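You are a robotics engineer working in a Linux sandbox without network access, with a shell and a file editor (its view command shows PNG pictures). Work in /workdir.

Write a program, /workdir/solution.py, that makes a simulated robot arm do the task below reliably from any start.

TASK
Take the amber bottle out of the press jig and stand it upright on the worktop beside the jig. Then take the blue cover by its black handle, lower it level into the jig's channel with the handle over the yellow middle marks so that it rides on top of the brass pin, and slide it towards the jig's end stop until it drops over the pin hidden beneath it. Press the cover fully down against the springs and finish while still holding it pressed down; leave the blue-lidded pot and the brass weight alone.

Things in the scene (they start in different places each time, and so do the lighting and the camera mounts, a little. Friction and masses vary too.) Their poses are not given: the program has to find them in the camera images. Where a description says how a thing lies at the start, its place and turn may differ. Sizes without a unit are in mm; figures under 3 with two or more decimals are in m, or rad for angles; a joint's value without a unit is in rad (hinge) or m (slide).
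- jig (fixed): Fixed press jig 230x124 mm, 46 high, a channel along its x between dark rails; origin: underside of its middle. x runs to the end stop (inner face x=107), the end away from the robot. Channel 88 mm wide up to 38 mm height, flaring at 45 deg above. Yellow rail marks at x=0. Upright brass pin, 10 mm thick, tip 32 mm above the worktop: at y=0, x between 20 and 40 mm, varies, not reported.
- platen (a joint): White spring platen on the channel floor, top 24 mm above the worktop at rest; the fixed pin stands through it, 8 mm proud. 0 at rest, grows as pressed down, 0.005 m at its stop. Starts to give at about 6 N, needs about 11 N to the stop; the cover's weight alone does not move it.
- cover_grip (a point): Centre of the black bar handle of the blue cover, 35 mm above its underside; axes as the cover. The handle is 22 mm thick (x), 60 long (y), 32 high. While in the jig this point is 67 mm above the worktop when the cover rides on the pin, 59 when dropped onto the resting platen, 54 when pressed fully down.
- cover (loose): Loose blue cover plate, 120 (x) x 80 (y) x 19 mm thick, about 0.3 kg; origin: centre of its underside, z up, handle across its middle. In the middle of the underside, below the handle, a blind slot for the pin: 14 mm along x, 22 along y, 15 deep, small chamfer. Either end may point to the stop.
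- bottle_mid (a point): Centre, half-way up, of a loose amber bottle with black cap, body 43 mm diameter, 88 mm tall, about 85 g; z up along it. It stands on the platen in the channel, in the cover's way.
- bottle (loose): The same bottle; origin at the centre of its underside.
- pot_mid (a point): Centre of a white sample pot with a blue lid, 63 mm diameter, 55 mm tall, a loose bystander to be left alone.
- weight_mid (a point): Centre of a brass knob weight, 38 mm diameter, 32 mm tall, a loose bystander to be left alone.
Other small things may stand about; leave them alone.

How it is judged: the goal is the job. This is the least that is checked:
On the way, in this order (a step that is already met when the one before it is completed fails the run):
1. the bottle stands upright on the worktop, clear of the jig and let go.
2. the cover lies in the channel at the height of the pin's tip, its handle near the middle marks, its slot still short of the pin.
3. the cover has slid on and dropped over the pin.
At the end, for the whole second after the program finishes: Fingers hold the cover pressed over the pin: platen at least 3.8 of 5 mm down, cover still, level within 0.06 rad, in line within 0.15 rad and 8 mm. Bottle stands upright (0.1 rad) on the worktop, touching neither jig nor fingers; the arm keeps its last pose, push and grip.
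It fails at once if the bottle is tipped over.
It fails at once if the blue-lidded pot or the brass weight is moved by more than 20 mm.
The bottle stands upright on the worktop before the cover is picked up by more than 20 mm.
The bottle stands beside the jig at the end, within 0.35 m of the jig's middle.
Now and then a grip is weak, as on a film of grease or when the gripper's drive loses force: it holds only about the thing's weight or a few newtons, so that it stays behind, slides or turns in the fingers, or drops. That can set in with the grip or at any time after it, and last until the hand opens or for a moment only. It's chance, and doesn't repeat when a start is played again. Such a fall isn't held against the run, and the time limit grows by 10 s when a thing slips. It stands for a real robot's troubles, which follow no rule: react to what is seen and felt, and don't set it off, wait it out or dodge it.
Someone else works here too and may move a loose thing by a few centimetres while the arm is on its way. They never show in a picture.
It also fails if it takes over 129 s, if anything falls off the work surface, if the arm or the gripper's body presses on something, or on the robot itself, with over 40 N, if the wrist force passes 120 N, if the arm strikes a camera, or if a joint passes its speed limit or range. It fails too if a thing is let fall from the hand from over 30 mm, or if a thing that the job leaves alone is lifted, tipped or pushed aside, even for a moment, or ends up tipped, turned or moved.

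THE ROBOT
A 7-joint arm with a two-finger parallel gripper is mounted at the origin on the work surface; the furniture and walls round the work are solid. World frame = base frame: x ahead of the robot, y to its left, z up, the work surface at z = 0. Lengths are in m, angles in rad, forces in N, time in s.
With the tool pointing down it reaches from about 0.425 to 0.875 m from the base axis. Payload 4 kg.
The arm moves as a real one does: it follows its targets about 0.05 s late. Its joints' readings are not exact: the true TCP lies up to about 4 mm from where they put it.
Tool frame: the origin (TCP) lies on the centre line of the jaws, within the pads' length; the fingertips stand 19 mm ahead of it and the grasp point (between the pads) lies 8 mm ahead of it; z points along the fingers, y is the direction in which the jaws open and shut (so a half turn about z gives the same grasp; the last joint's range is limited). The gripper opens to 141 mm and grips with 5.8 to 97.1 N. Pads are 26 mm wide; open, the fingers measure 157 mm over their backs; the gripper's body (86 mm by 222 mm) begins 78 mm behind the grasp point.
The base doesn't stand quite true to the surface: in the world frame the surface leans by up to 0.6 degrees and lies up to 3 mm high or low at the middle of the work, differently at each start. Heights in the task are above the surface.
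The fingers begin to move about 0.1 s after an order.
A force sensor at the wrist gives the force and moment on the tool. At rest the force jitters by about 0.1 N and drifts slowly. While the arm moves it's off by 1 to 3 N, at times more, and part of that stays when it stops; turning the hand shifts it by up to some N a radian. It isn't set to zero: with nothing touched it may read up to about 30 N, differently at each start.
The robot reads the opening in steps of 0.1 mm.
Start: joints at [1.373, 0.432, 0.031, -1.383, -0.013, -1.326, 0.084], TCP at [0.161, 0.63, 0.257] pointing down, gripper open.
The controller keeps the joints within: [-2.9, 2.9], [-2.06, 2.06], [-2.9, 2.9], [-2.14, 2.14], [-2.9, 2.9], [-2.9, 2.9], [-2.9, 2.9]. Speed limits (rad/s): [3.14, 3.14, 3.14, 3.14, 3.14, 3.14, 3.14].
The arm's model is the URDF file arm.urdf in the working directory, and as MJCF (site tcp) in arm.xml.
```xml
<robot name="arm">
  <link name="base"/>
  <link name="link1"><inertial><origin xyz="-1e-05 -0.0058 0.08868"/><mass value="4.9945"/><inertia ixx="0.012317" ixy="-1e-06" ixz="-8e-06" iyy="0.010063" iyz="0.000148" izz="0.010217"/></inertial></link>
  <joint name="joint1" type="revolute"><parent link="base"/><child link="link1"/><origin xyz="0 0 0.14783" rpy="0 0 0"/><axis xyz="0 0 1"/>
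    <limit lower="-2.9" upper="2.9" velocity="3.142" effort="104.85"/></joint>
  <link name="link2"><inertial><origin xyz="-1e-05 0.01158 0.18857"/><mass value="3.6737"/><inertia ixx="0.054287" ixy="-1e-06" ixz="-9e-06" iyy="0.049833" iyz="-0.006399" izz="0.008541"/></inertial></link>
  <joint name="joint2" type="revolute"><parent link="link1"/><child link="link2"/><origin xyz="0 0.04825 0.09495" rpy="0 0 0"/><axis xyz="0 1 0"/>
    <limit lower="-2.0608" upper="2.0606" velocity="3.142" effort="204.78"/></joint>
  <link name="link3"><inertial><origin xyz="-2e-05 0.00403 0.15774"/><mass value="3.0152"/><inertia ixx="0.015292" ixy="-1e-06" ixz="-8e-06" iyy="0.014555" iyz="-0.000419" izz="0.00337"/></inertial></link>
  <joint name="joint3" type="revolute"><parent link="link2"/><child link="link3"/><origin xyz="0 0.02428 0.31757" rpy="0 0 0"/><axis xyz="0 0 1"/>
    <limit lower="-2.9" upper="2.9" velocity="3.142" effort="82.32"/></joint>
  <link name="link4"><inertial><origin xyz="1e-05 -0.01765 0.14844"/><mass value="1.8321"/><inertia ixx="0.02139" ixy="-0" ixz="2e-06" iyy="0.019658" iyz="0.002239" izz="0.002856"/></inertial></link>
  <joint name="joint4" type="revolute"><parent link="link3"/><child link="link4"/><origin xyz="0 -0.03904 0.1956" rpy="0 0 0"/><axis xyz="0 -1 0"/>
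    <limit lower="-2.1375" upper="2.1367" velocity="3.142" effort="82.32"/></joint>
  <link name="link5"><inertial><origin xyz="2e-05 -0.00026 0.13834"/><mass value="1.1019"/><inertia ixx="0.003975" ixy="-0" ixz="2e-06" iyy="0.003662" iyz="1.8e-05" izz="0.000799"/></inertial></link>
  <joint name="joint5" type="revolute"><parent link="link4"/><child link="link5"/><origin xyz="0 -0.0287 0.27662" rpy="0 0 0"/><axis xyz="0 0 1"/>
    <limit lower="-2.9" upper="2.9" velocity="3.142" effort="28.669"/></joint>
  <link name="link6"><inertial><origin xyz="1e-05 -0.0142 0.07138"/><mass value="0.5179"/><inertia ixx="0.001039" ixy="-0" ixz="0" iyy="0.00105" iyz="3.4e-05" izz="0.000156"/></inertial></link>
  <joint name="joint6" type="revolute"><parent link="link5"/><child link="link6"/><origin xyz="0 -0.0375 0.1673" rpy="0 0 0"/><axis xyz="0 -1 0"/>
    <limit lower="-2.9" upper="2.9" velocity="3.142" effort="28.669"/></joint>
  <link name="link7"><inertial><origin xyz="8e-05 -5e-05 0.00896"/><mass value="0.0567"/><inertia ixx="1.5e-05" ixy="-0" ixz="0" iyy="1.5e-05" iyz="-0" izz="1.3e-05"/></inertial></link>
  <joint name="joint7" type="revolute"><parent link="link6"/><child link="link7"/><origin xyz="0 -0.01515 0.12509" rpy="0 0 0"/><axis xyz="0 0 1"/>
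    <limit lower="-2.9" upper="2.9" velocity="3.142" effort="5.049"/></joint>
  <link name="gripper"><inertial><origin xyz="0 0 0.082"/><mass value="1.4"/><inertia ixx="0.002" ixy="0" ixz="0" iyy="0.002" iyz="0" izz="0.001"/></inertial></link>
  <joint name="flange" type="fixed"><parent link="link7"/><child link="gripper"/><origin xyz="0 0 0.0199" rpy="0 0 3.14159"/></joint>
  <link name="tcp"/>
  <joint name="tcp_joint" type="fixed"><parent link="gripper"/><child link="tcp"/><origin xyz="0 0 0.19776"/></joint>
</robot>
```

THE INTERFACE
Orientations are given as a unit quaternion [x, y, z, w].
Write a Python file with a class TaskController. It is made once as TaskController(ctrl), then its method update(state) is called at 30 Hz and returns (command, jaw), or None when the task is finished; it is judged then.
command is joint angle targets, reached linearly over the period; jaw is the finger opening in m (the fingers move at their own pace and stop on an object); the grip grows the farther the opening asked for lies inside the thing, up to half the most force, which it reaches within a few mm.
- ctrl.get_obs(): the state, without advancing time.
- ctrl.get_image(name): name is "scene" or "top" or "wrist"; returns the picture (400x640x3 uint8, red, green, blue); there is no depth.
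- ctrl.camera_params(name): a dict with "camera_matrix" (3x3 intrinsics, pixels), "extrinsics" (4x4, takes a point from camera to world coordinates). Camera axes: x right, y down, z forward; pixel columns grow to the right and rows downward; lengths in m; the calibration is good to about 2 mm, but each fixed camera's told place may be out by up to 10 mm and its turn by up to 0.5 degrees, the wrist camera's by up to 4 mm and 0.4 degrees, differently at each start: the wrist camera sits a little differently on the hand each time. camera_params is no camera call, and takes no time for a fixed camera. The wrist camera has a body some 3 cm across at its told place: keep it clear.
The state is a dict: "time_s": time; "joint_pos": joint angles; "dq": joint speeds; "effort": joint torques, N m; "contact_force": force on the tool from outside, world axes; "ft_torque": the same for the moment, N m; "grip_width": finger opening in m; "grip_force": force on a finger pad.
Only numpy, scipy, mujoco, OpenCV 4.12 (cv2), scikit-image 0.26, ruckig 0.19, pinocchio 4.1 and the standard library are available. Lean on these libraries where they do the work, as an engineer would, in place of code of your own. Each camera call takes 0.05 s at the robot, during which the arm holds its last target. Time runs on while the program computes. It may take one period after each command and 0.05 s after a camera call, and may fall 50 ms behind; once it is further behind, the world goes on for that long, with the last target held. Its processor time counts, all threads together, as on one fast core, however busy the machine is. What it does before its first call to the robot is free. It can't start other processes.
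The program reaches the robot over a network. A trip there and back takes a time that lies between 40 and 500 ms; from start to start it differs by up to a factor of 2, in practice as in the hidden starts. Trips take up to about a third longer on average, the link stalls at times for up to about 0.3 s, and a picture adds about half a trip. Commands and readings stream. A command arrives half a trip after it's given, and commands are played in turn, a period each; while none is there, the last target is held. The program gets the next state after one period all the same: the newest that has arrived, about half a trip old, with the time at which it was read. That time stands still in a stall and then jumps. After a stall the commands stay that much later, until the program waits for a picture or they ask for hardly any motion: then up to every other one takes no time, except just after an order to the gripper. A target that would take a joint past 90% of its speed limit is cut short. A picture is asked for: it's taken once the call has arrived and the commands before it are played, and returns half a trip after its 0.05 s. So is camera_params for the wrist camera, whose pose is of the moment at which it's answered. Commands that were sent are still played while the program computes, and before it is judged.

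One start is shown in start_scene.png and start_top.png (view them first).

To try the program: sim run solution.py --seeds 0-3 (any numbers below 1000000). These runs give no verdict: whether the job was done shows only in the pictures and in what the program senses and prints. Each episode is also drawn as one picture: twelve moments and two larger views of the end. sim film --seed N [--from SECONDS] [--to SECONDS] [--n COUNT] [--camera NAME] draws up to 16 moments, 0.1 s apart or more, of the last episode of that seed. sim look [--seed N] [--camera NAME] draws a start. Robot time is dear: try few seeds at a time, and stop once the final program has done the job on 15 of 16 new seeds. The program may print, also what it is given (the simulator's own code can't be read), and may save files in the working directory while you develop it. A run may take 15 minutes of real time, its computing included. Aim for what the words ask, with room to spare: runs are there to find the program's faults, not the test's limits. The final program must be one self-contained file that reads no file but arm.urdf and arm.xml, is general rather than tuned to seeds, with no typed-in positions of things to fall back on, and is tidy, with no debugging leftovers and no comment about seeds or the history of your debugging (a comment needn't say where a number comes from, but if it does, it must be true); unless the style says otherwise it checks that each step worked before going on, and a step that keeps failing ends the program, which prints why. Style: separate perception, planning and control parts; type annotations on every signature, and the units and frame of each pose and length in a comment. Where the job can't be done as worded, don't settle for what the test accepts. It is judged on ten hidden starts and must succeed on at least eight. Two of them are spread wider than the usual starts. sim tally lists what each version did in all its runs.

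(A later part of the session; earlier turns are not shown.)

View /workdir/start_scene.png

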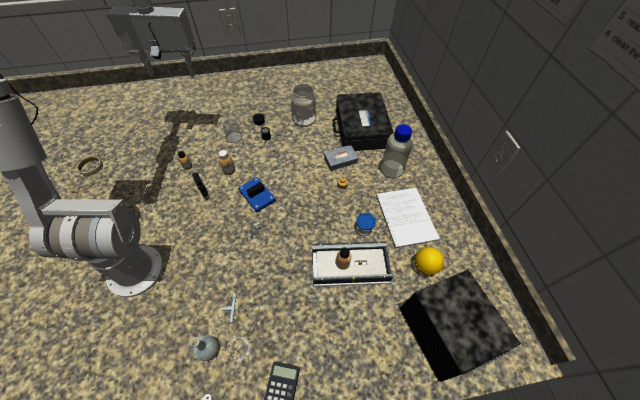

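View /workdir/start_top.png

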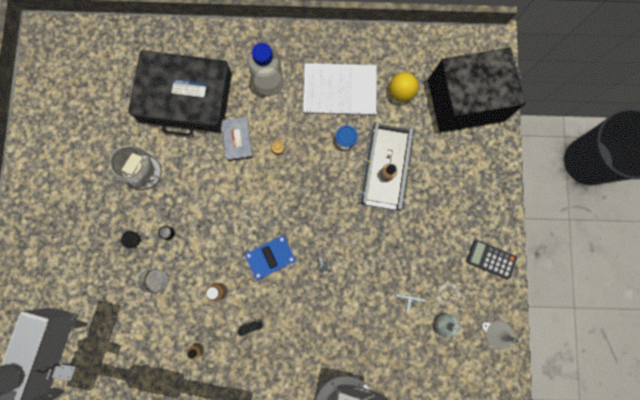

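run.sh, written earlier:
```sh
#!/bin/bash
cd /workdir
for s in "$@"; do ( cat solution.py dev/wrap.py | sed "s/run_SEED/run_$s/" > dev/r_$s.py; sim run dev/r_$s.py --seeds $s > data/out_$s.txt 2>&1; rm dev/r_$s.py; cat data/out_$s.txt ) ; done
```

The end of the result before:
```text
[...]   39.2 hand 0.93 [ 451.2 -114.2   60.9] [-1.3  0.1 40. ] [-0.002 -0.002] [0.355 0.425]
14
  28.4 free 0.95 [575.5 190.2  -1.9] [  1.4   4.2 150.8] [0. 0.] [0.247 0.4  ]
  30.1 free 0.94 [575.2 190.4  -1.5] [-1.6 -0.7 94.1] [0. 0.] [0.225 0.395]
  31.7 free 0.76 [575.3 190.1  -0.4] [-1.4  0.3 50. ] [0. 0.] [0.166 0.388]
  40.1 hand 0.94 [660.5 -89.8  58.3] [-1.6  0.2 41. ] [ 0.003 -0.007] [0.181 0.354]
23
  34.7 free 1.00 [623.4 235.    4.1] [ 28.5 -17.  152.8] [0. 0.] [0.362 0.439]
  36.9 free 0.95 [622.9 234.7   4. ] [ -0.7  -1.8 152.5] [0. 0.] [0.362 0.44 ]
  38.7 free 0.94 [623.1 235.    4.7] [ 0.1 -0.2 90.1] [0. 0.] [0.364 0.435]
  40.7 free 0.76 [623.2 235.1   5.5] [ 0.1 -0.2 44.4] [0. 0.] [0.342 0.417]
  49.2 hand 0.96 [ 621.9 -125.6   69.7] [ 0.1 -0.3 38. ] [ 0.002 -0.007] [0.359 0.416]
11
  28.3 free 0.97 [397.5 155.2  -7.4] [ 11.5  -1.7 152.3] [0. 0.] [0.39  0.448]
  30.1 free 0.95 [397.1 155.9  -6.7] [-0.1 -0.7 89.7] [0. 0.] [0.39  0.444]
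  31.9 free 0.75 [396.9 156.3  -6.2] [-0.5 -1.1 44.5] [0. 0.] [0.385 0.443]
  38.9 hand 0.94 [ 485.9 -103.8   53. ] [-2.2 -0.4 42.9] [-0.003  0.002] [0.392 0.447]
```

```bash
cd /workdir; PYTHONPATH=dev python3 - <<'E'
from ed import *
span("def measure_cover(","    return fit_edges(view, np.maximum",'''def behind_rail(view: View, jig: Frame, points: Array) -> Array:
    """Whether a rail of the jig hides world points (n, 3), m, from the camera."""
    level = jig[2, 3] + RAIL_TOP - 0.004
    crossing = view.locate(view.project(points), level)
    open_channel = (np.abs(local(jig, crossing)[:, 1]) < CHANNEL_HALF_WIDTH) & over_jig(jig, points)
    return (points[:, 2] < level) & over_jig(jig, crossing) & ~open_channel


def measure_cover(view: View, jig: Frame, guess: Frame, spread: Sequence[float],
                  far_edge: bool = True) -> tuple[Frame, float]:
    """Frame of the cover near a guess and its support, as in fit_edges.

    far_edge is whether the edge low in the picture shows; close up the gripper hides it.
    """
    plate = box(COVER_HALF - 0.0005, 0.0, COVER_THICKNESS)  # its outline shows a little small

    def rim(pose: Frame) -> tuple[Array, Array]:
        points, normals = outline(view, pose, plate)
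        hidden = behind_rail(view, jig, transform(pose, points))
        shown = (far_edge | (normals[:, 1] < 0.7)) & ~hidden
        return points[shown], normals[shown]

''')
rep("RAIL_TOP = 0.046\n","CHANNEL_HALF_WIDTH = 0.044\nRAIL_TOP = 0.046\n")
rep("measure_cover(view, rough,","measure_cover(view, jig, rough,")
rep("measure_cover(view, guess,","measure_cover(view, jig, guess,")
rep("def find_cover_in_hand(view: View, expected","def find_cover_in_hand(view: View, jig: Frame, expected")
rep("measure_cover(view, expected,","measure_cover(view, jig, expected,")
rep("return find_cover_in_hand(view, expected)","return find_cover_in_hand(view, self.jig.pose, expected)")
rep("< 1.2) / len(points))","< 1.2) / max(len(points), 1))")
rep('''                  stop: Optional[Callable[[], bool]] = None) -> Generator[None, None, bool]:
        """Sink''','''                  stop: Optional[Callable[[], bool]] = None,
                  relief: float = 0.008) -> Generator[None, None, bool]:
        """Sink''')
rep("before news of contact arrives.\n","before news of contact arrives;\n        the target then comes back towards the TCP by at most `relief`, m.\n")
rep("self.hand[2] + 0.008)))","self.hand[2] + relief)))")
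rep("arm.feel_down(bottom, 0.012, PRESS_FORCE)","arm.feel_down(bottom, 0.012, PRESS_FORCE, relief=0.001)")
rep("arm.feel_down(platen, 0.003, TOUCH_FORCE + 1)","arm.feel_down(platen, 0.003, TOUCH_FORCE + 1.5, relief=0.002)")
rep("PRESS_FORCE = 18.0","PRESS_FORCE = 17.0")
E
cat >> dev/wrap.py <<'E'
_INJ='INJECT'
_up=TaskController.update
def _u(s,st):
    r=_up(s,st)
    if r is None or not hasattr(s.job,'jig'): return r
    y=abs(local(s.job.jig.pose,s.arm.hand[:3])[1]);d=s.__dict__.setdefault('inj',{})
    for e in _INJ.split(','):
        if not e: continue
        k,v=e[0],float(e[1:])
        if e not in d and ((k=='c' and s.arm.jaw<.02 and y<v) or (k=='b' and .03<s.arm.jaw<.036 and y>.1 and s.arm.hand[2]<v)): d[e]=12; print('INJECT',e,st['time_s'])
        if d.get(e,0)>0: d[e]-=1; return r[0],r[1]+.011
    return r
TaskController.update=_u
E
sed -i 's|sed "s/run_SEED/run_$s/"|sed "s/run_SEED/run_$s/;s/^_INJ=.*/_INJ=\\"$INJ\\"/"|' dev/run.sh
(INJ=c0.11,b0.075 dev/run.sh 12 >/dev/null &  INJ=c0.005 dev/run.sh 25 >/dev/null & wait); cat data/out_12.txt data/out_25.txt | grep -v "measure_jig\|measure_pin\|^1 run"
```

```text
seed 12: ran (116.8 s, 0.46 s of it while the program computed)
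  peaks (forces smoothed over 0.04 s; joint_speed as a share of its limit): {'wrist_N': 26.0, 'joint_speed': 0.6}
  printed:
           11.0 measure_bottle find_bottle sup 1.00 z 31.3 tool [ -1.3  16.9 123.7] tilt [0. 0.]
           12.8 measure_bottle find_bottle sup 0.92 z 31.3 tool [  0.1   1.3 123.7] tilt [0. 0.]
           15.6 measure_bottle bottle_between_fingers sup 0.55 z 31.3 tool [ 0.8  0.3 36. ] tilt [0. 0.]
           18.8 measure_bottle bottle_between_fingers sup 0.57 z 65.3 tool [ 0.7  0.9 36. ] tilt [0. 0.]
    INJECT b0.075 21.7417
           23.1 feel True dz 21.8 [-0.1  0.3  4.3] delay 0.57
           25.9 measure_bottle find_bottle sup 1.00 z 7.3 tool [  2.3  -0.1 154.9] tilt [0. 0.]
     25.9 s: the bottle stands beside the jig
           29.1 measure_cover find_cover sup 0.95 z 3.5 tool [ -2.8   2.3 149. ] tilt [0. 0.]
           30.9 measure_cover find_cover sup 0.96 z 3.9 tool [ 0.  -0.2 89.4] tilt [0. 0.]
           32.9 measure_cover find_cover_in_hand sup 0.77 z 4.2 tool [ 0.1  0.1 46.1] tilt [ 0.003 -0.009]
           36.2 feel True dz -0.4 [-0.4  0.2  3.5] delay 0.58
    INJECT c0.11 40.4417
     41.4 s: fitting the cover failed: the cover slipped on the way
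           50.3 measure_cover find_cover sup 0.59 z -6.3 tool [ 10.3  -1.7 158.2] tilt [0. 0.]
           56.6 measure_cover find_cover sup 0.52 z 5.8 tool [  3.4  -2.2 146.1] tilt [0. 0.]
           62.4 measure_cover find_cover sup 0.53 z 5.5 tool [  3.4  -1.2 146.4] tilt [0. 0.]
     65.9 s: fitting the cover failed: the cover is not to be seen lying handle up
           68.4 measure_cover find_cover sup 0.57 z 7.3 tool [  4.4  -1.7 144.6] tilt [0. 0.]
           74.5 measure_cover find_cover sup 0.50 z 7.2 tool [  3.7  -1.1 144.7] tilt [0. 0.]
           80.7 measure_cover find_cover sup 0.52 z 5.3 tool [  3.3  -1.5 146.6] tilt [0. 0.]
           86.5 measure_cover find_cover sup 0.55 z 4.6 tool [  3.6  -1.3 147.4] tilt [0. 0.]
     90.2 s: fitting the cover failed: the cover is not to be seen lying handle up
           92.7 measure_cover find_cover sup 0.52 z 5.1 tool [  3.5  -1.8 146.7] tilt [0. 0.]
           98.5 measure_cover find_cover sup 0.53 z 5.8 tool [  3.9  -1.3 146.1] tilt [0. 0.]
           105.3 measure_cover find_cover sup 0.51 z 5.9 tool [  3.1  -1.3 146. ] tilt [0. 0.]
           111.2 measure_cover find_cover sup 0.56 z 5.4 tool [  5.   -1.2 146.4] tilt [0. 0.]
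    115.3 s: fitting the cover failed: the cover is not to be seen lying handle up
    Giving up: fitting the cover failed 4 times.
seed 12 drawn, picture: /workdir/pics/film_14_12.png
seed 25: ran (79.24 s, 0.32 s of it while the program computed)
  peaks (forces smoothed over 0.04 s; joint_speed as a share of its limit): {'wrist_N': 22.05, 'joint_speed': 0.61}
  printed:
           10.2 measure_bottle find_bottle sup 0.86 z 27.4 tool [  0.6  -1.8 127.6] tilt [0. 0.]
           11.6 measure_bottle find_bottle sup 0.83 z 27.4 tool [  0.3   0.2 127.7] tilt [0. 0.]
           14.2 measure_bottle bottle_between_fingers sup 0.50 z 27.4 tool [ 0.6  0.5 36. ] tilt [0. 0.]
           17.2 measure_bottle bottle_between_fingers sup 0.50 z 61.3 tool [ 0.6  0.4 36. ] tilt [0. 0.]
           22.9 feel True dz 0.6 [-0.   0.1  3. ] delay 0.43
           25.4 measure_bottle find_bottle sup 1.00 z 3.4 tool [ -0.7  -0.6 154.9] tilt [0. 0.]
     25.4 s: the bottle stands beside the jig
           28.2 measure_cover find_cover sup 0.95 z 2.6 tool [  5.7  -7.8 146.1] tilt [0. 0.]
           29.8 measure_cover find_cover sup 0.95 z 2.8 tool [-0.4  0.5 89.7] tilt [0. 0.]
           31.5 measure_cover find_cover_in_hand sup 0.76 z 2.4 tool [-0.1  0.4 47.1] tilt [0.001 0.003]
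           33.9 feel True dz 0.6 [0.3 0.1 4.9] delay 0.43
    INJECT c0.005 37.7167
     39.3 s: fitting the cover failed: the cover slipped on the way
           40.9 measure_cover find_cover sup 0.84 z 29.7 tool [ -1.7  33.3 119.5] tilt [0. 0.]
           42.3 measure_cover find_cover sup 0.94 z 31.3 tool [  0.4   0.1 118. ] tilt [0. 0.]
           43.7 measure_cover find_cover sup 0.92 z 31.3 tool [-0.1 -0.4 89.9] tilt [0. 0.]
           46.1 measure_cover find_cover_in_hand sup 0.99 z 31.5 tool [-0.3 -0.4 58.5] tilt [0.056 0.004]
           48.6 feel True dz 2.1 [-0.8  0.5  3.4] delay 0.44
           53.5 measure_cover find_cover_in_hand sup 0.96 z 64.4 tool [-0.  -1.4 37.6] tilt [ 0.065 -0.001]
     53.5 s: fitting the cover failed: the cover slipped on the way
           58.3 feel True dz -2.1 [-0.7  0.3  3.4] delay 0.43
           60.5 measure_cover find_cover sup 0.90 z 30.1 tool [ -0.  -18.3 120.6] tilt [0. 0.]
           62.0 measure_cover find_cover sup 0.94 z 29.9 tool [ 0.4  1.1 90.5] tilt [0. 0.]
           64.3 measure_cover find_cover_in_hand sup 0.99 z 29.4 tool [ 0.5  0.4 59.4] tilt [-0.003  0.003]
           68.1 feel True dz -3.8 [0.3 0.6 3. ] delay 0.43
           72.8 measure_cover find_cover_in_hand sup 0.96 z 58.0 tool [ 0.3  0.4 40.2] tilt [0.001 0.002]
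           75.4 feel True dz 1.4 [-0.4  0.5  4.3] delay 0.43
     75.8 s: the cover rides on the pin
    Traceback (most recent call last):
      File "/workdir/dev/r_25.py", line 1121, in update
        try: r=_T.update(s,st)
               ~~~~~~~~~^^^^^^
      File "/workdir/dev/r_25.py", line 1098, in update
        next(self.steps)
        ~~~~^^^^^^^^^^^^
      File "/workdir/dev/r_25.py", line 770, in run
        yield from self.persist("fitting the cover", self.fit_cover)
      File "/workdir/dev/r_25.py", line 776, in persist
        return (yield from step())
                ^^^^^^^^^^^^^^^^^
      File "/workdir/dev/r_25.py", line 924, in fit_cover
        yield from self.slide_over_pin(riding)
      File "/workdir/dev/r_25.py", line 1059, in slide_over_pin
        yield from arm.feel_down(platen, 0.003, TOUCH_FORCE + 1.5, relief=0.002)
                   ~~~~~~~~~~~~~^^^^^^^^^^^^^^^^^^^^^^^^^^^^^^^^^^^^^^^^^^^^^^^^
    TypeError: feel_down() got an unexpected keyword argument 'relief'
seed 25 drawn, picture: /workdir/pics/film_13_25.png
```

```bash
cd /workdir; sed -i 's/def feel_down(s,e,\*a)/def feel_down(s,e,*a,**k)/;s/_fd(s,e,\*a)/_fd(s,e,*a,**k)/' dev/wrap.py; python3 dev/crop.py 12:50.3 12:43 25:42.3 25:53.5; python3 dev/show.py 25 48 54 10; python3 dev/show.py 25 66 70 10
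```

View /workdir/m.png

```text
48.11 [-33.7   1.3  69.1] [-33.7   1.4  70.5] [ 0.2 -0.1 -0.2] 25.9 0 feel_down
48.42 [-33.7   1.3  67.6] [-33.6   1.3  69.2] [ 0.1  0.0  0.7] 25.9 1 feel_down
48.77 [-33.7   1.3  70.1] [-33.5   1.3  68.9] [-2.8  0.9  9.7] 25.9 5 wait
49.10 [-33.7   1.3  70.1] [-33.3   0.9  69.0] [-1.5 -0.4 10.8] 22.6 48 wait
49.42 [-33.7   1.3  70.1] [-33.3   0.9  69.0] [-1.6 -0.2 10.6] 22.6 48 set_jaw
49.77 [-33.7   1.3  99.9] [-33.3   0.9  69.0] [-1.7 -0.1 10.8] 22.6 48 move
50.10 [-33.7   1.3 147.3] [-37.5   1.8  92.8] [-0.1 -0.2 -3.4] 22.5 47 move
50.44 [-33.7   1.3 148.8] [-33.9   1.5 145.1] [-0.2  0.2 -1.8] 22.5 47 wait
50.76 [ -7.2   0.2 148.8] [-34.1   1.6 147.8] [-0.2 -0.2 -3.5] 22.5 47 move
51.10 [   0.0    0.0  148.8] [ -8.1  -0.4 151.4] [ 1.4  1.2 -3.4] 22.5 47 settle
51.38 [   0.0    0.0  148.8] [ -0.8  -0.5 149.8] [ 0.6  0.3 -3.3] 22.5 47 settle
51.77 [   0.0    0.0  148.6] [ -0.7  -0.1 149.1] [ 0.2 -0.2 -3.2] 22.5 47 move
52.09 [   0.0    0.0  129.3] [  0.2  -0.0 149.0] [-0.0 -0.4 -3.0] 22.5 47 move
52.42 [   0.0    0.0  102.1] [  0.9  -0.1 131.5] [ 1.3  0.8 -2.6] 22.5 47 move
52.77 [  0.0   0.0  99.8] [ -0.3   0.2 102.0] [-0.1  0.1 -3.6] 22.5 47 settle
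53.53 [   0.0    0.0  103.1] [  0.0   0.1  99.6] [ 0.2 -0.1 -3.2] 22.5 47 move
53.88 [   0.0    0.0  108.8] [-0.2  0.2 99.9] [ 0.9  0.2 -5.5] 22.5 47 settle
66.07 [ 18.1   0.1  68.5] [ 18.1   0.1  73.0] [-0.1  0.2 -0.0] 25.9 0 feel_down
66.50 [ 18.1   0.1  67.0] [ 18.1   0.1  69.4] [ 0.2  0.2  0.1] 25.9 0 feel_down
66.83 [ 18.1   0.1  65.4] [ 18.1   0.0  67.7] [ 0.0  0.2  0.3] 25.9 0 feel_down
67.17 [ 18.1   0.1  63.9] [ 18.1   0.1  66.2] [-0.0  0.2  0.1] 25.9 0 feel_down
67.50 [ 18.1   0.1  62.4] [ 18.1   0.1  64.6] [-0.0  0.4  0.1] 25.9 0 feel_down
67.84 [ 18.1   0.1  60.8] [ 18.1   0.1  63.4] [ 0.1  0.6  1.9] 25.9 1 feel_down
68.17 [ 18.1   0.1  63.1] [ 18.1   0.1  61.9] [ 0.1  0.4  3.4] 25.9 2 wait
68.49 [ 18.1   0.1  63.1] [ 18.1   0.1  60.4] [ 0.2  0.4  5.2] 25.9 2 wait
68.84 [ 18.1   0.1  63.1] [ 18.1   0.1  60.1] [ 2.3 -0.1  4.5] 21.8 54 set_jaw
69.17 [ 18.1   0.1  66.0] [ 18.0   0.2  62.0] [ 3.2 -0.3  2.5] 21.8 54 move
69.51 [  18.1    0.1  116.6] [ 17.9   0.6  65.0] [ 5.2 -0.5 -5.8] 21.8 52 move
69.83 [  18.1    0.1  145.0] [ 15.9  -0.4 113.9] [ 0.8 -0.4 -1.7] 21.8 52 move
```

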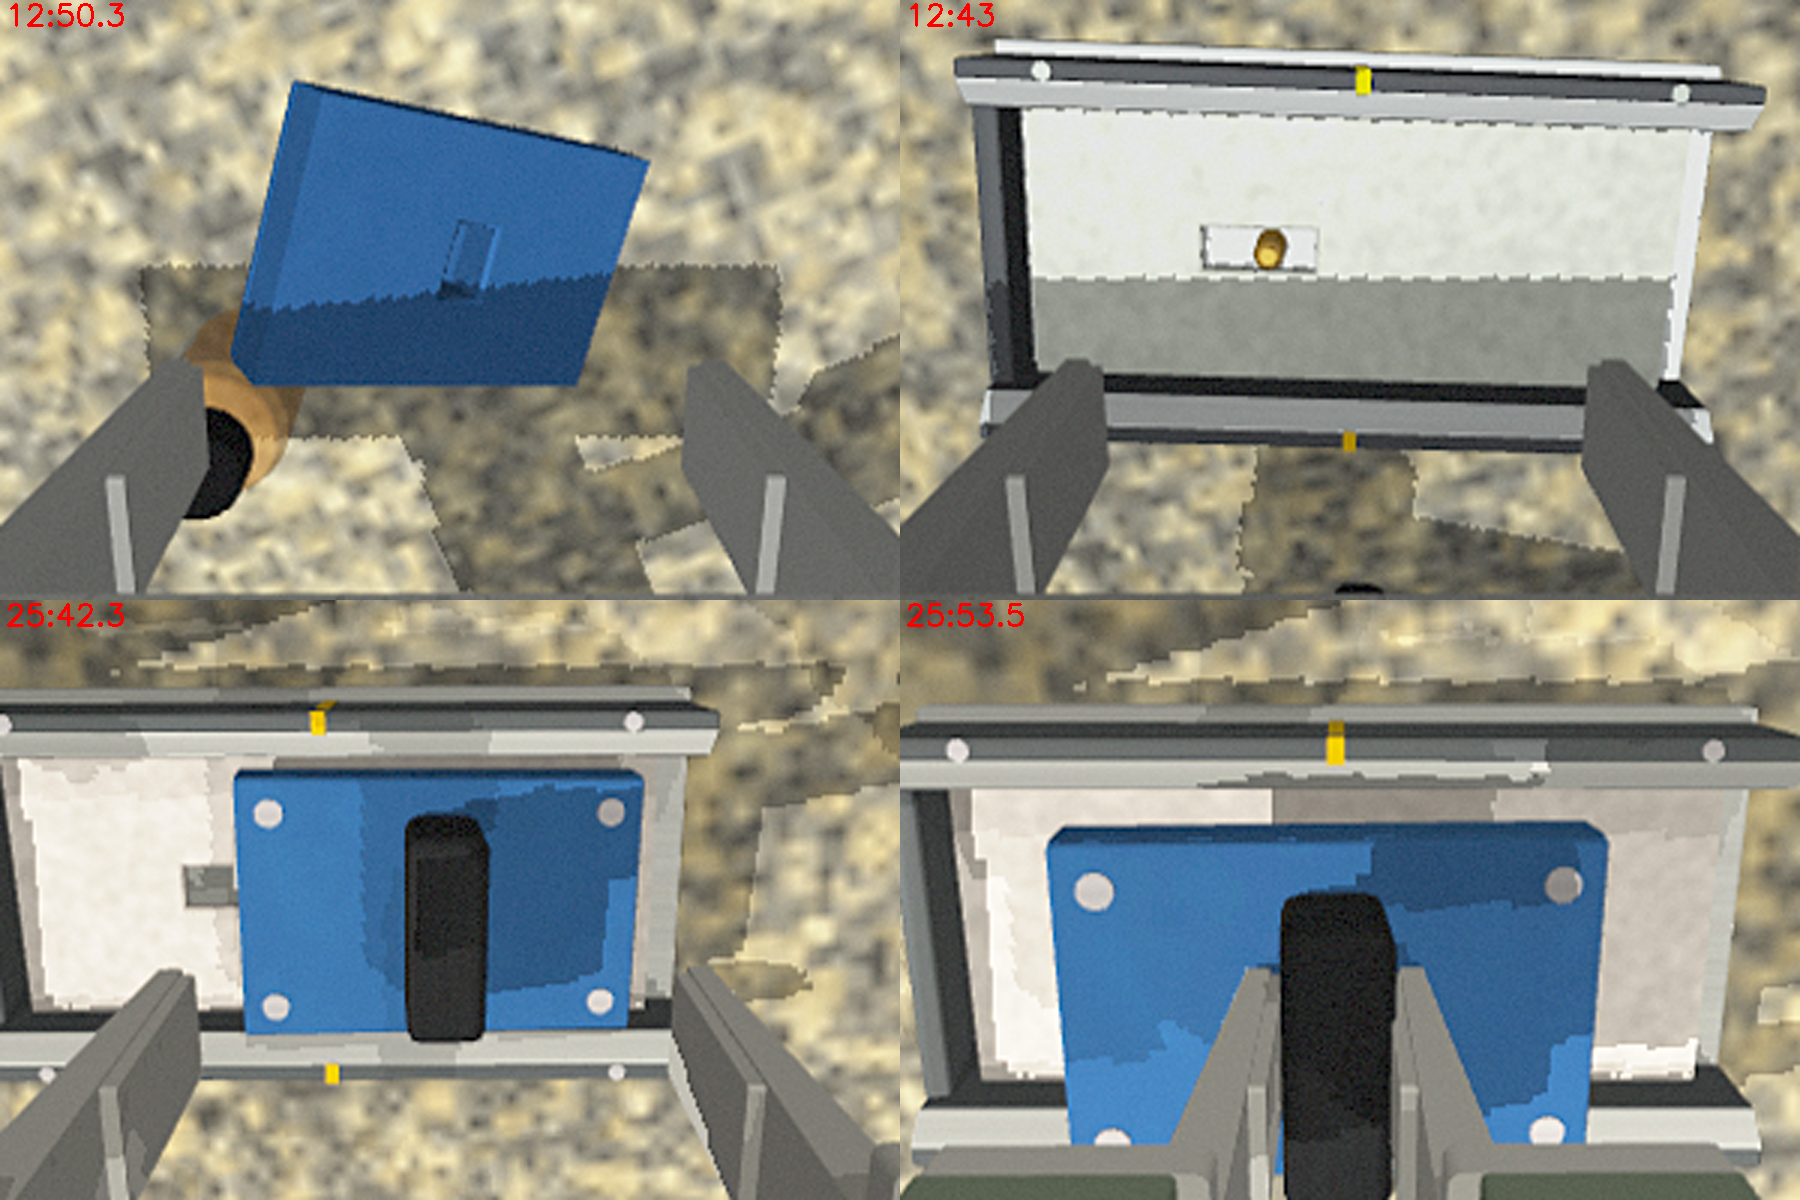

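```bash
cd /workdir; PYTHONPATH=dev python3 - <<'E'
from ed import *
rep('''def plan_path(''','''def round_the_base(start: Array, goal: Array, share: float) -> Array:
    """World (x, y), m, a share of the way from start to goal on an arc about the base."""
    first, last = complex(*start[:2]), complex(*goal[:2])
    place = first * (last / first) ** share
    return np.array([place.real, place.imag])


def plan_path(''')
rep('''    first, last = complex(*start[:2]), complex(*goal[:2])
    while True''','''    while True''')
rep('''                on_arc = first * (last / first) ** share
                hand[:2] = on_arc.real, on_arc.imag
''','''                hand[:2] = round_the_base(start, goal, share)
''')
rep('''    return min(reachable, key=cost)
''','''    return min(reachable, key=cost)


def way_is_clear(jig: Frame, cover: Frame, bottle: Array, clutter: Array) -> bool:
    """Whether nothing stands under the cover's way from where it lies to the jig."""
    cells = grid(MAP_X, MAP_Y, jig[2, 3])[clutter]
    others = ~over_jig(jig, cells, 0.05) & (np.linalg.norm(cells - cover[:3, 3], axis=1) > 0.12)
    things = np.vstack([cells[others], bottle])[:, :2]
    way = np.array([round_the_base(cover[:3, 3], jig[:3, 3], s) for s in np.linspace(0, 1, 20)])
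    sweep = np.linalg.norm(COVER_HALF) + BOTTLE_RADIUS + 0.01
    return bool(np.linalg.norm(things[:, None] - way, axis=2).min() > sweep)
''')
rep("    cover: Frame  # in the world, as last known\n","    cover: Frame  # in the world, as last known\n    cover_home: Frame  # in the world, where it last lay flat on the worktop\n")
rep("self.cover = covers[0]","self.cover = self.cover_home = covers[0]")
rep('''        if leaning or over_jig(self.jig.pose, grasp[:3]):
''','''        on_worktop = not (leaning or over_jig(self.jig.pose, grasp[:3]))
        if not on_worktop:
''')
rep('''        if not leaning:
            self.correct_heights(arm.hand[2] - expected)
''','''        if on_worktop:
            self.correct_heights(arm.hand[2] - expected)
            self.cover_home = self.cover
''')
rep('''            yield from arm.move(at_height(arm.hand, floor + COVER_GRIP + 0.035), 0.12,
                                stop=self.cover_lost)
''','''            near = min(arm.hand[2], floor + COVER_GRIP + 0.035)
            yield from arm.move(at_height(arm.hand, near), 0.12, stop=self.cover_lost)
''')
span("    def carry_cover(","    def lower_on_to_pin",'''    def carry_cover(self) -> Steps:
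        """Bring the cover over the middle marks, as low as the way allows."""
        arm, jig = self.arm, self.jig.pose
        low = self.cover is self.cover_home and way_is_clear(jig, self.cover, self.bottle,
                                                             self.clutter)
        above = hand_over(jig, LOW_CARRY_HEIGHT if low else CARRY_HEIGHT, arm.hand[3])
        yield from arm.move(at_height(arm.hand, above[2]), 0.15)
        yield from arm.wait(arm.delay / 2)
        if not arm.holds_firmly(HANDLE_WIDTH):
            raise StepFailed("the cover slipped as it was lifted")
        if (yield from arm.move(above, 0.22, round_base=True, stop=self.cover_lost)):
            yield from arm.settle(0.006, self.cover_lost)
        self.cover = frame(*arm.tool[:2, 3], self.worktop, heading(arm.tool) + np.pi / 2)
        if not arm.holds_firmly(HANDLE_WIDTH):
            raise StepFailed("the cover slipped on the way")

    def line_up_cover(self) -> Steps:
        """Centre the cover over the channel; if it hangs askew, take it back to the worktop."""
        arm, jig = self.arm, self.jig.pose
        cover = yield from self.cover_between_fingers(COVER_GRIP)
        if (cover is None or cover[2, 2] < np.cos(0.05)
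                or arm.tool[2, 3] - cover[2, 3] > COVER_GRIP + 0.004):
            if arm.holds_firmly(HANDLE_WIDTH):
                self.cover = self.cover_home
                yield from self.rise(CARRY_HEIGHT)
                yield from arm.move(hand_over(self.cover, CARRY_HEIGHT, arm.hand[3]), 0.3, True)
            raise StepFailed("the cover does not sit square in the fingers")
        offset = local(jig, cover[:3, 3])[1] - local(jig, arm.tool[:3, 3])[1]
        yield from arm.move(np.r_[transform(jig, [0, -offset, LOW_CARRY_HEIGHT]), arm.hand[3]], 0.1)
        yield from arm.settle(0.002)

''')
rep("        yield from self.carry_cover()\n","        yield from self.carry_cover()\n        yield from self.line_up_cover()\n")
rep("TOUCH_FORCE = 3.0","LOW_CARRY_HEIGHT = RAIL_TOP + 0.014 + COVER_GRIP  # m, TCP over the worktop: cover clears the rails\nTOUCH_FORCE = 3.0")
E
wc -l solution.py; grep -c "^def \|^class " solution.py; grep "^def \|^class " solution.py | cut -d'(' -f1 | sort | uniq -d
(INJ=c0.085 dev/run.sh 12 >/dev/null &  INJ=c0.055 dev/run.sh 27 >/dev/null & INJ=c0.001 dev/run.sh 25 >/dev/null & wait); cat data/out_{12,27,25}.txt | grep -v "measure_jig\|measure_pin\|measure_bott\|^1 run"
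```

```text
1135 solution.py
43
seed 12: ran (98.69 s, 1.24 s of it while the program computed)
  peaks (forces smoothed over 0.04 s; joint_speed as a share of its limit): {'wrist_N': 26.33, 'joint_speed': 0.6}
  printed:
           25.6 feel True dz 0.5 [-0.3  0.2  3.1] delay 0.57
     28.4 s: the bottle stands beside the jig
           31.5 measure_cover find_cover sup 0.95 z 3.6 tool [ -2.4   2.6 148.8] tilt [0. 0.]
           33.5 measure_cover find_cover sup 0.95 z 3.8 tool [-0.   0.2 89.6] tilt [0. 0.]
           35.4 measure_cover find_cover_in_hand sup 0.77 z 4.2 tool [ 0.1  0.2 46.3] tilt [ 0.001 -0.011]
           38.6 feel True dz -0.5 [-0.7  0.3  3.2] delay 0.57
    INJECT c0.085 44.2667
     45.4 s: fitting the cover failed: the cover slipped on the way
           54.4 measure_cover find_cover sup 0.42 z -97.9 tool [-31.9  28.2 249.7] tilt [0. 0.]
           54.4 measure_cover find_cover sup 0.62 z 36.4 tool [ 12.   -0.1 115.4] tilt [0.001 0.605]
           54.4 measure_cover find_cover sup 0.96 z 33.6 tool [  7.1   0.3 118.2] tilt [-0.012  0.709]
           54.4 measure_cover find_cover sup 0.29 z 17.3 tool [ -4.6   4.2 134.5] tilt [-0.505 -0.704]
           54.4 measure_cover find_cover sup 0.96 z 33.6 tool [  7.1   0.3 118.2] tilt [-0.013  0.709]
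           54.4 measure_cover find_cover sup 0.97 z 33.6 tool [  7.1   0.3 118.2] tilt [-0.012  0.709]
           56.5 measure_cover find_cover sup 0.41 z -80.4 tool [  3.1  22.1 203.4] tilt [0. 0.]
           56.5 measure_cover find_cover sup 0.94 z 33.3 tool [31.4 -0.7 89.7] tilt [-0.012  0.708]
           56.5 measure_cover find_cover sup 0.94 z 33.3 tool [31.4 -0.7 89.8] tilt [-0.011  0.708]
           56.5 measure_cover find_cover sup 0.24 z 67.7 tool [28.4 -4.8 55.3] tilt [-0.236  0.742]
           56.5 measure_cover find_cover sup 0.94 z 33.4 tool [31.4 -0.7 89.7] tilt [-0.013  0.709]
           56.5 measure_cover find_cover sup 0.94 z 33.4 tool [31.5 -0.7 89.6] tilt [-0.012  0.709]
           64.7 feel False dz -10.0 [ 0.3 -0.1  0.2] delay 0.57
     64.7 s: fitting the cover failed: the fingertips did not meet the cover
           65.7 feel True dz 13.0 [-0.1  0.3  3.9] delay 0.57
           69.9 measure_cover find_cover sup 0.22 z 5.1 tool [-29.  -12.1 146.7] tilt [0. 0.]
           69.9 measure_cover find_cover sup 0.65 z 38.7 tool [  4.8 -12.7 113.2] tilt [0.02  0.605]
           69.9 measure_cover find_cover sup 0.96 z 33.8 tool [ -1.2 -12.6 118. ] tilt [-0.015  0.707]
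           69.9 measure_cover find_cover sup 0.96 z 33.8 tool [ -1.2 -12.6 118.1] tilt [-0.015  0.707]
           69.9 measure_cover find_cover sup 0.42 z 34.3 tool [  1.  -12.3 117.5] tilt [-0.066  0.637]
           69.9 measure_cover find_cover sup 0.95 z 33.5 tool [ -1.3 -12.6 118.4] tilt [-0.018  0.707]
           73.2 measure_cover find_cover sup 0.43 z -30.8 tool [ 19.8  13.1 154.6] tilt [0. 0.]
           73.2 measure_cover find_cover sup 0.50 z 35.9 tool [35.2 -0.3 87.9] tilt [0.012 0.635]
           73.2 measure_cover find_cover sup 0.92 z 33.6 tool [31.8 -0.2 90.3] tilt [-0.012  0.707]
           73.2 measure_cover find_cover sup 0.39 z 39.1 tool [35.7  0.  84.7] tilt [0.07  0.611]
           73.2 measure_cover find_cover sup 0.93 z 33.6 tool [31.8 -0.2 90.2] tilt [-0.012  0.707]
           73.2 measure_cover find_cover sup 0.92 z 33.5 tool [31.8 -0.2 90.3] tilt [-0.012  0.707]
           81.4 feel False dz -10.1 [ 0.2 -0.2 -0. ] delay 0.57
     81.4 s: fitting the cover failed: the fingertips did not meet the cover
           82.3 feel True dz 13.3 [-0.4  0.   3.4] delay 0.57
           86.8 measure_cover find_cover sup 0.24 z 13.2 tool [-22.3 -11.6 138.6] tilt [0. 0.]
           86.8 measure_cover find_cover sup 0.61 z 38.2 tool [  3.2 -12.2 113.6] tilt [-0.049  0.542]
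           86.8 measure_cover find_cover sup 0.96 z 33.0 tool [ -3.7 -12.3 118.8] tilt [-0.016  0.678]
           86.8 measure_cover find_cover sup 0.65 z 38.6 tool [  3.3 -12.4 113.2] tilt [-0.029  0.544]
           86.8 measure_cover find_cover sup 0.94 z 33.0 tool [ -3.7 -12.3 118.8] tilt [-0.014  0.678]
           86.8 measure_cover find_cover sup 0.94 z 33.0 tool [ -3.6 -12.3 118.8] tilt [-0.016  0.679]
           88.8 measure_cover find_cover sup 0.31 z 25.9 tool [36.2 -1.4 96.7] tilt [0. 0.]
           88.8 measure_cover find_cover sup 0.94 z 32.4 tool [30.  -0.2 90.2] tilt [-0.014  0.676]
           88.8 measure_cover find_cover sup 0.95 z 32.4 tool [30.  -0.2 90.2] tilt [-0.013  0.676]
           88.8 measure_cover find_cover sup 0.94 z 32.5 tool [30.  -0.2 90.1] tilt [-0.013  0.676]
           88.8 measure_cover find_cover sup 0.94 z 32.4 tool [30.  -0.3 90.2] tilt [-0.012  0.677]
           88.8 measure_cover find_cover sup 0.94 z 32.5 tool [30.  -0.2 90.1] tilt [-0.013  0.677]
           97.0 feel False dz -10.0 [0.3 0.1 0.1] delay 0.57
     97.0 s: fitting the cover failed: the fingertips did not meet the cover
    Giving up: fitting the cover failed 4 times.
seed 12 drawn, picture: /workdir/pics/film_15_12.png
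seed 27: ran (102.44 s, 0.45 s of it while the program computed)
  peaks (forces smoothed over 0.04 s; joint_speed as a share of its limit): {'wrist_N': 27.8, 'joint_speed': 0.6}; upsets: ['cover was moved 32 mm at 2.8 s']
  printed:
           23.4 feel True dz -1.2 [-0.2  0.4  4. ] delay 0.42
     25.9 s: the bottle stands beside the jig
           28.9 measure_cover find_cover sup 0.85 z 1.6 tool [-31.4  24.5 144.6] tilt [0. 0.]
           31.0 measure_cover find_cover sup 0.96 z 2.2 tool [  0.4   1.4 144.1] tilt [0. 0.]
           32.5 measure_cover find_cover sup 0.96 z 2.2 tool [-0.1 -0.4 89.9] tilt [0. 0.]
           34.2 measure_cover find_cover_in_hand sup 0.76 z 2.6 tool [-0.4 -0.4 46.5] tilt [-0.001  0.002]
           36.0 feel True dz 3.3 [-0.3  0.2  3.7] delay 0.43
    INJECT c0.055 39.6417
     40.5 s: fitting the cover failed: the cover slipped on the way
           42.3 measure_cover find_cover sup 0.81 z 31.3 tool [  5.7  -1.9 118.9] tilt [0. 0.]
           44.1 measure_cover find_cover sup 0.73 z 31.4 tool [ 0.6 -0.4 89.3] tilt [0. 0.]
           44.1 measure_cover find_cover sup 0.92 z 33.3 tool [ 0.8 -0.9 87.4] tilt [-0.098 -0.021]
           44.1 measure_cover find_cover sup 0.92 z 33.3 tool [ 0.8 -0.9 87.4] tilt [-0.099 -0.021]
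           44.1 measure_cover find_cover sup 0.92 z 33.4 tool [ 0.8 -0.9 87.4] tilt [-0.098 -0.022]
           44.1 measure_cover find_cover sup 0.92 z 33.3 tool [ 0.8 -0.9 87.5] tilt [-0.097 -0.022]
           44.1 measure_cover find_cover sup 0.92 z 33.3 tool [ 0.8 -0.9 87.4] tilt [-0.099 -0.023]
           46.5 measure_cover find_cover_in_hand sup 0.97 z 31.5 tool [ 1.  -0.7 58.6] tilt [0.002 0.014]
           48.8 feel True dz 3.0 [-0.8  0.3  3.1] delay 0.43
           52.3 measure_cover find_cover_in_hand sup 0.93 z 110.2 tool [ 0.1 -2.2 39.5] tilt [0.042 0.015]
           56.5 feel True dz -1.0 [-0.6  0.3  4.1] delay 0.43
     56.9 s: the cover rides on the pin
           61.0 feel True dz 4.1 [ 0.9 -0.   5.2] delay 0.43
           62.5 feel True dz 7.1 [-4.6  0.9  4.9] delay 0.43
           64.4 feel True dz 3.2 [0.9 0.4 4.8] delay 0.43
           66.7 feel True dz 2.2 [-10.7   2.    5.1] delay 0.43
     66.7 s: the cover has dropped over the pin
           68.3 feel True dz 2.2 [-14.4   3.7  17.3] delay 0.43
           69.4 feel True dz 2.2 [-16.4   4.9  24.9] delay 0.43
           70.5 feel True dz 2.1 [-16.4   5.   24.9] delay 0.43
           71.7 feel True dz 2.1 [-16.4   4.9  25. ] delay 0.43
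     72.8 s: fitting the cover failed: the cover does not stay down on the platen's stop
           76.0 measure_cover find_cover sup 0.88 z 29.2 tool [ -1.3 -36.4 120.9] tilt [0. 0.]
           77.7 measure_cover find_cover sup 0.96 z 28.7 tool [  0.2  -0.1 121. ] tilt [0. 0.]
           79.0 measure_cover find_cover sup 0.96 z 28.7 tool [-0.1 -0.1 89.6] tilt [0. 0.]
           81.4 measure_cover find_cover_in_hand sup 0.98 z 28.9 tool [-0.1 -0.  58.9] tilt [-0.008  0.008]
           84.7 feel True dz -2.1 [-0.3  0.2  3. ] delay 0.43
           88.6 measure_cover find_cover_in_hand sup 0.93 z 112.4 tool [-0.3 -0.5 37.7] tilt [0.    0.014]
           92.9 feel True dz -1.0 [-0.8  0.2  4.4] delay 0.43
     93.3 s: the cover rides on the pin
           98.1 feel True dz 0.2 [-1.2  0.3  4.6] delay 0.43
     98.1 s: the cover has dropped over the pin
           99.7 feel True dz 0.2 [-1.2  0.5 17.3] delay 0.43
    100.9 s: holding the cover 12.8 mm below the pin's tip with 24 N
seed 27 drawn, picture: /workdir/pics/film_17_27.png
seed 25: ran (64.38 s, 0.38 s of it while the program computed)
  peaks (forces smoothed over 0.04 s; joint_speed as a share of its limit): {'wrist_N': 21.62, 'joint_speed': 0.6}
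  printed:
           22.8 feel True dz 0.6 [0.1 0.1 3.5] delay 0.43
     25.4 s: the bottle stands beside the jig
           28.8 measure_cover find_cover sup 0.96 z 2.7 tool [  5.7  -7.9 146. ] tilt [0. 0.]
           30.9 measure_cover find_cover sup 0.95 z 2.7 tool [-0.1  0.1 89.7] tilt [0. 0.]
           33.3 measure_cover find_cover_in_hand sup 0.76 z 2.5 tool [-0.7  0.2 47.2] tilt [-0.002  0.003]
           35.6 feel True dz 0.5 [-0.   0.1  4.4] delay 0.43
    INJECT c0.001 40.2917
     41.2 s: fitting the cover failed: the cover slipped on the way
           42.9 measure_cover find_cover sup 0.86 z 32.9 tool [ -1.3  -3.1 117.1] tilt [0. 0.]
           44.2 measure_cover find_cover sup 0.83 z 32.1 tool [-0.4  0.4 90.2] tilt [0. 0.]
           46.5 measure_cover find_cover_in_hand sup 0.98 z 33.5 tool [-0.1 -0.2 58.2] tilt [0.101 0.004]
           48.8 feel True dz 3.2 [0.1 0.3 3.2] delay 0.44
           52.2 measure_cover find_cover_in_hand sup 0.96 z 109.8 tool [ 0.1 -0.2 39.1] tilt [0.002 0.007]
           56.4 feel True dz -0.1 [-0.9  0.3  4.3] delay 0.44
     56.8 s: the cover rides on the pin
           59.9 feel True dz 1.3 [0.  0.1 4.6] delay 0.44
     59.9 s: the cover has dropped over the pin
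           61.7 feel True dz 0.3 [-0.9  0.4 17.4] delay 0.44
     62.8 s: holding the cover 12.9 mm below the pin's tip with 22 N
seed 25 drawn, picture: /workdir/pics/film_16_25.png
```

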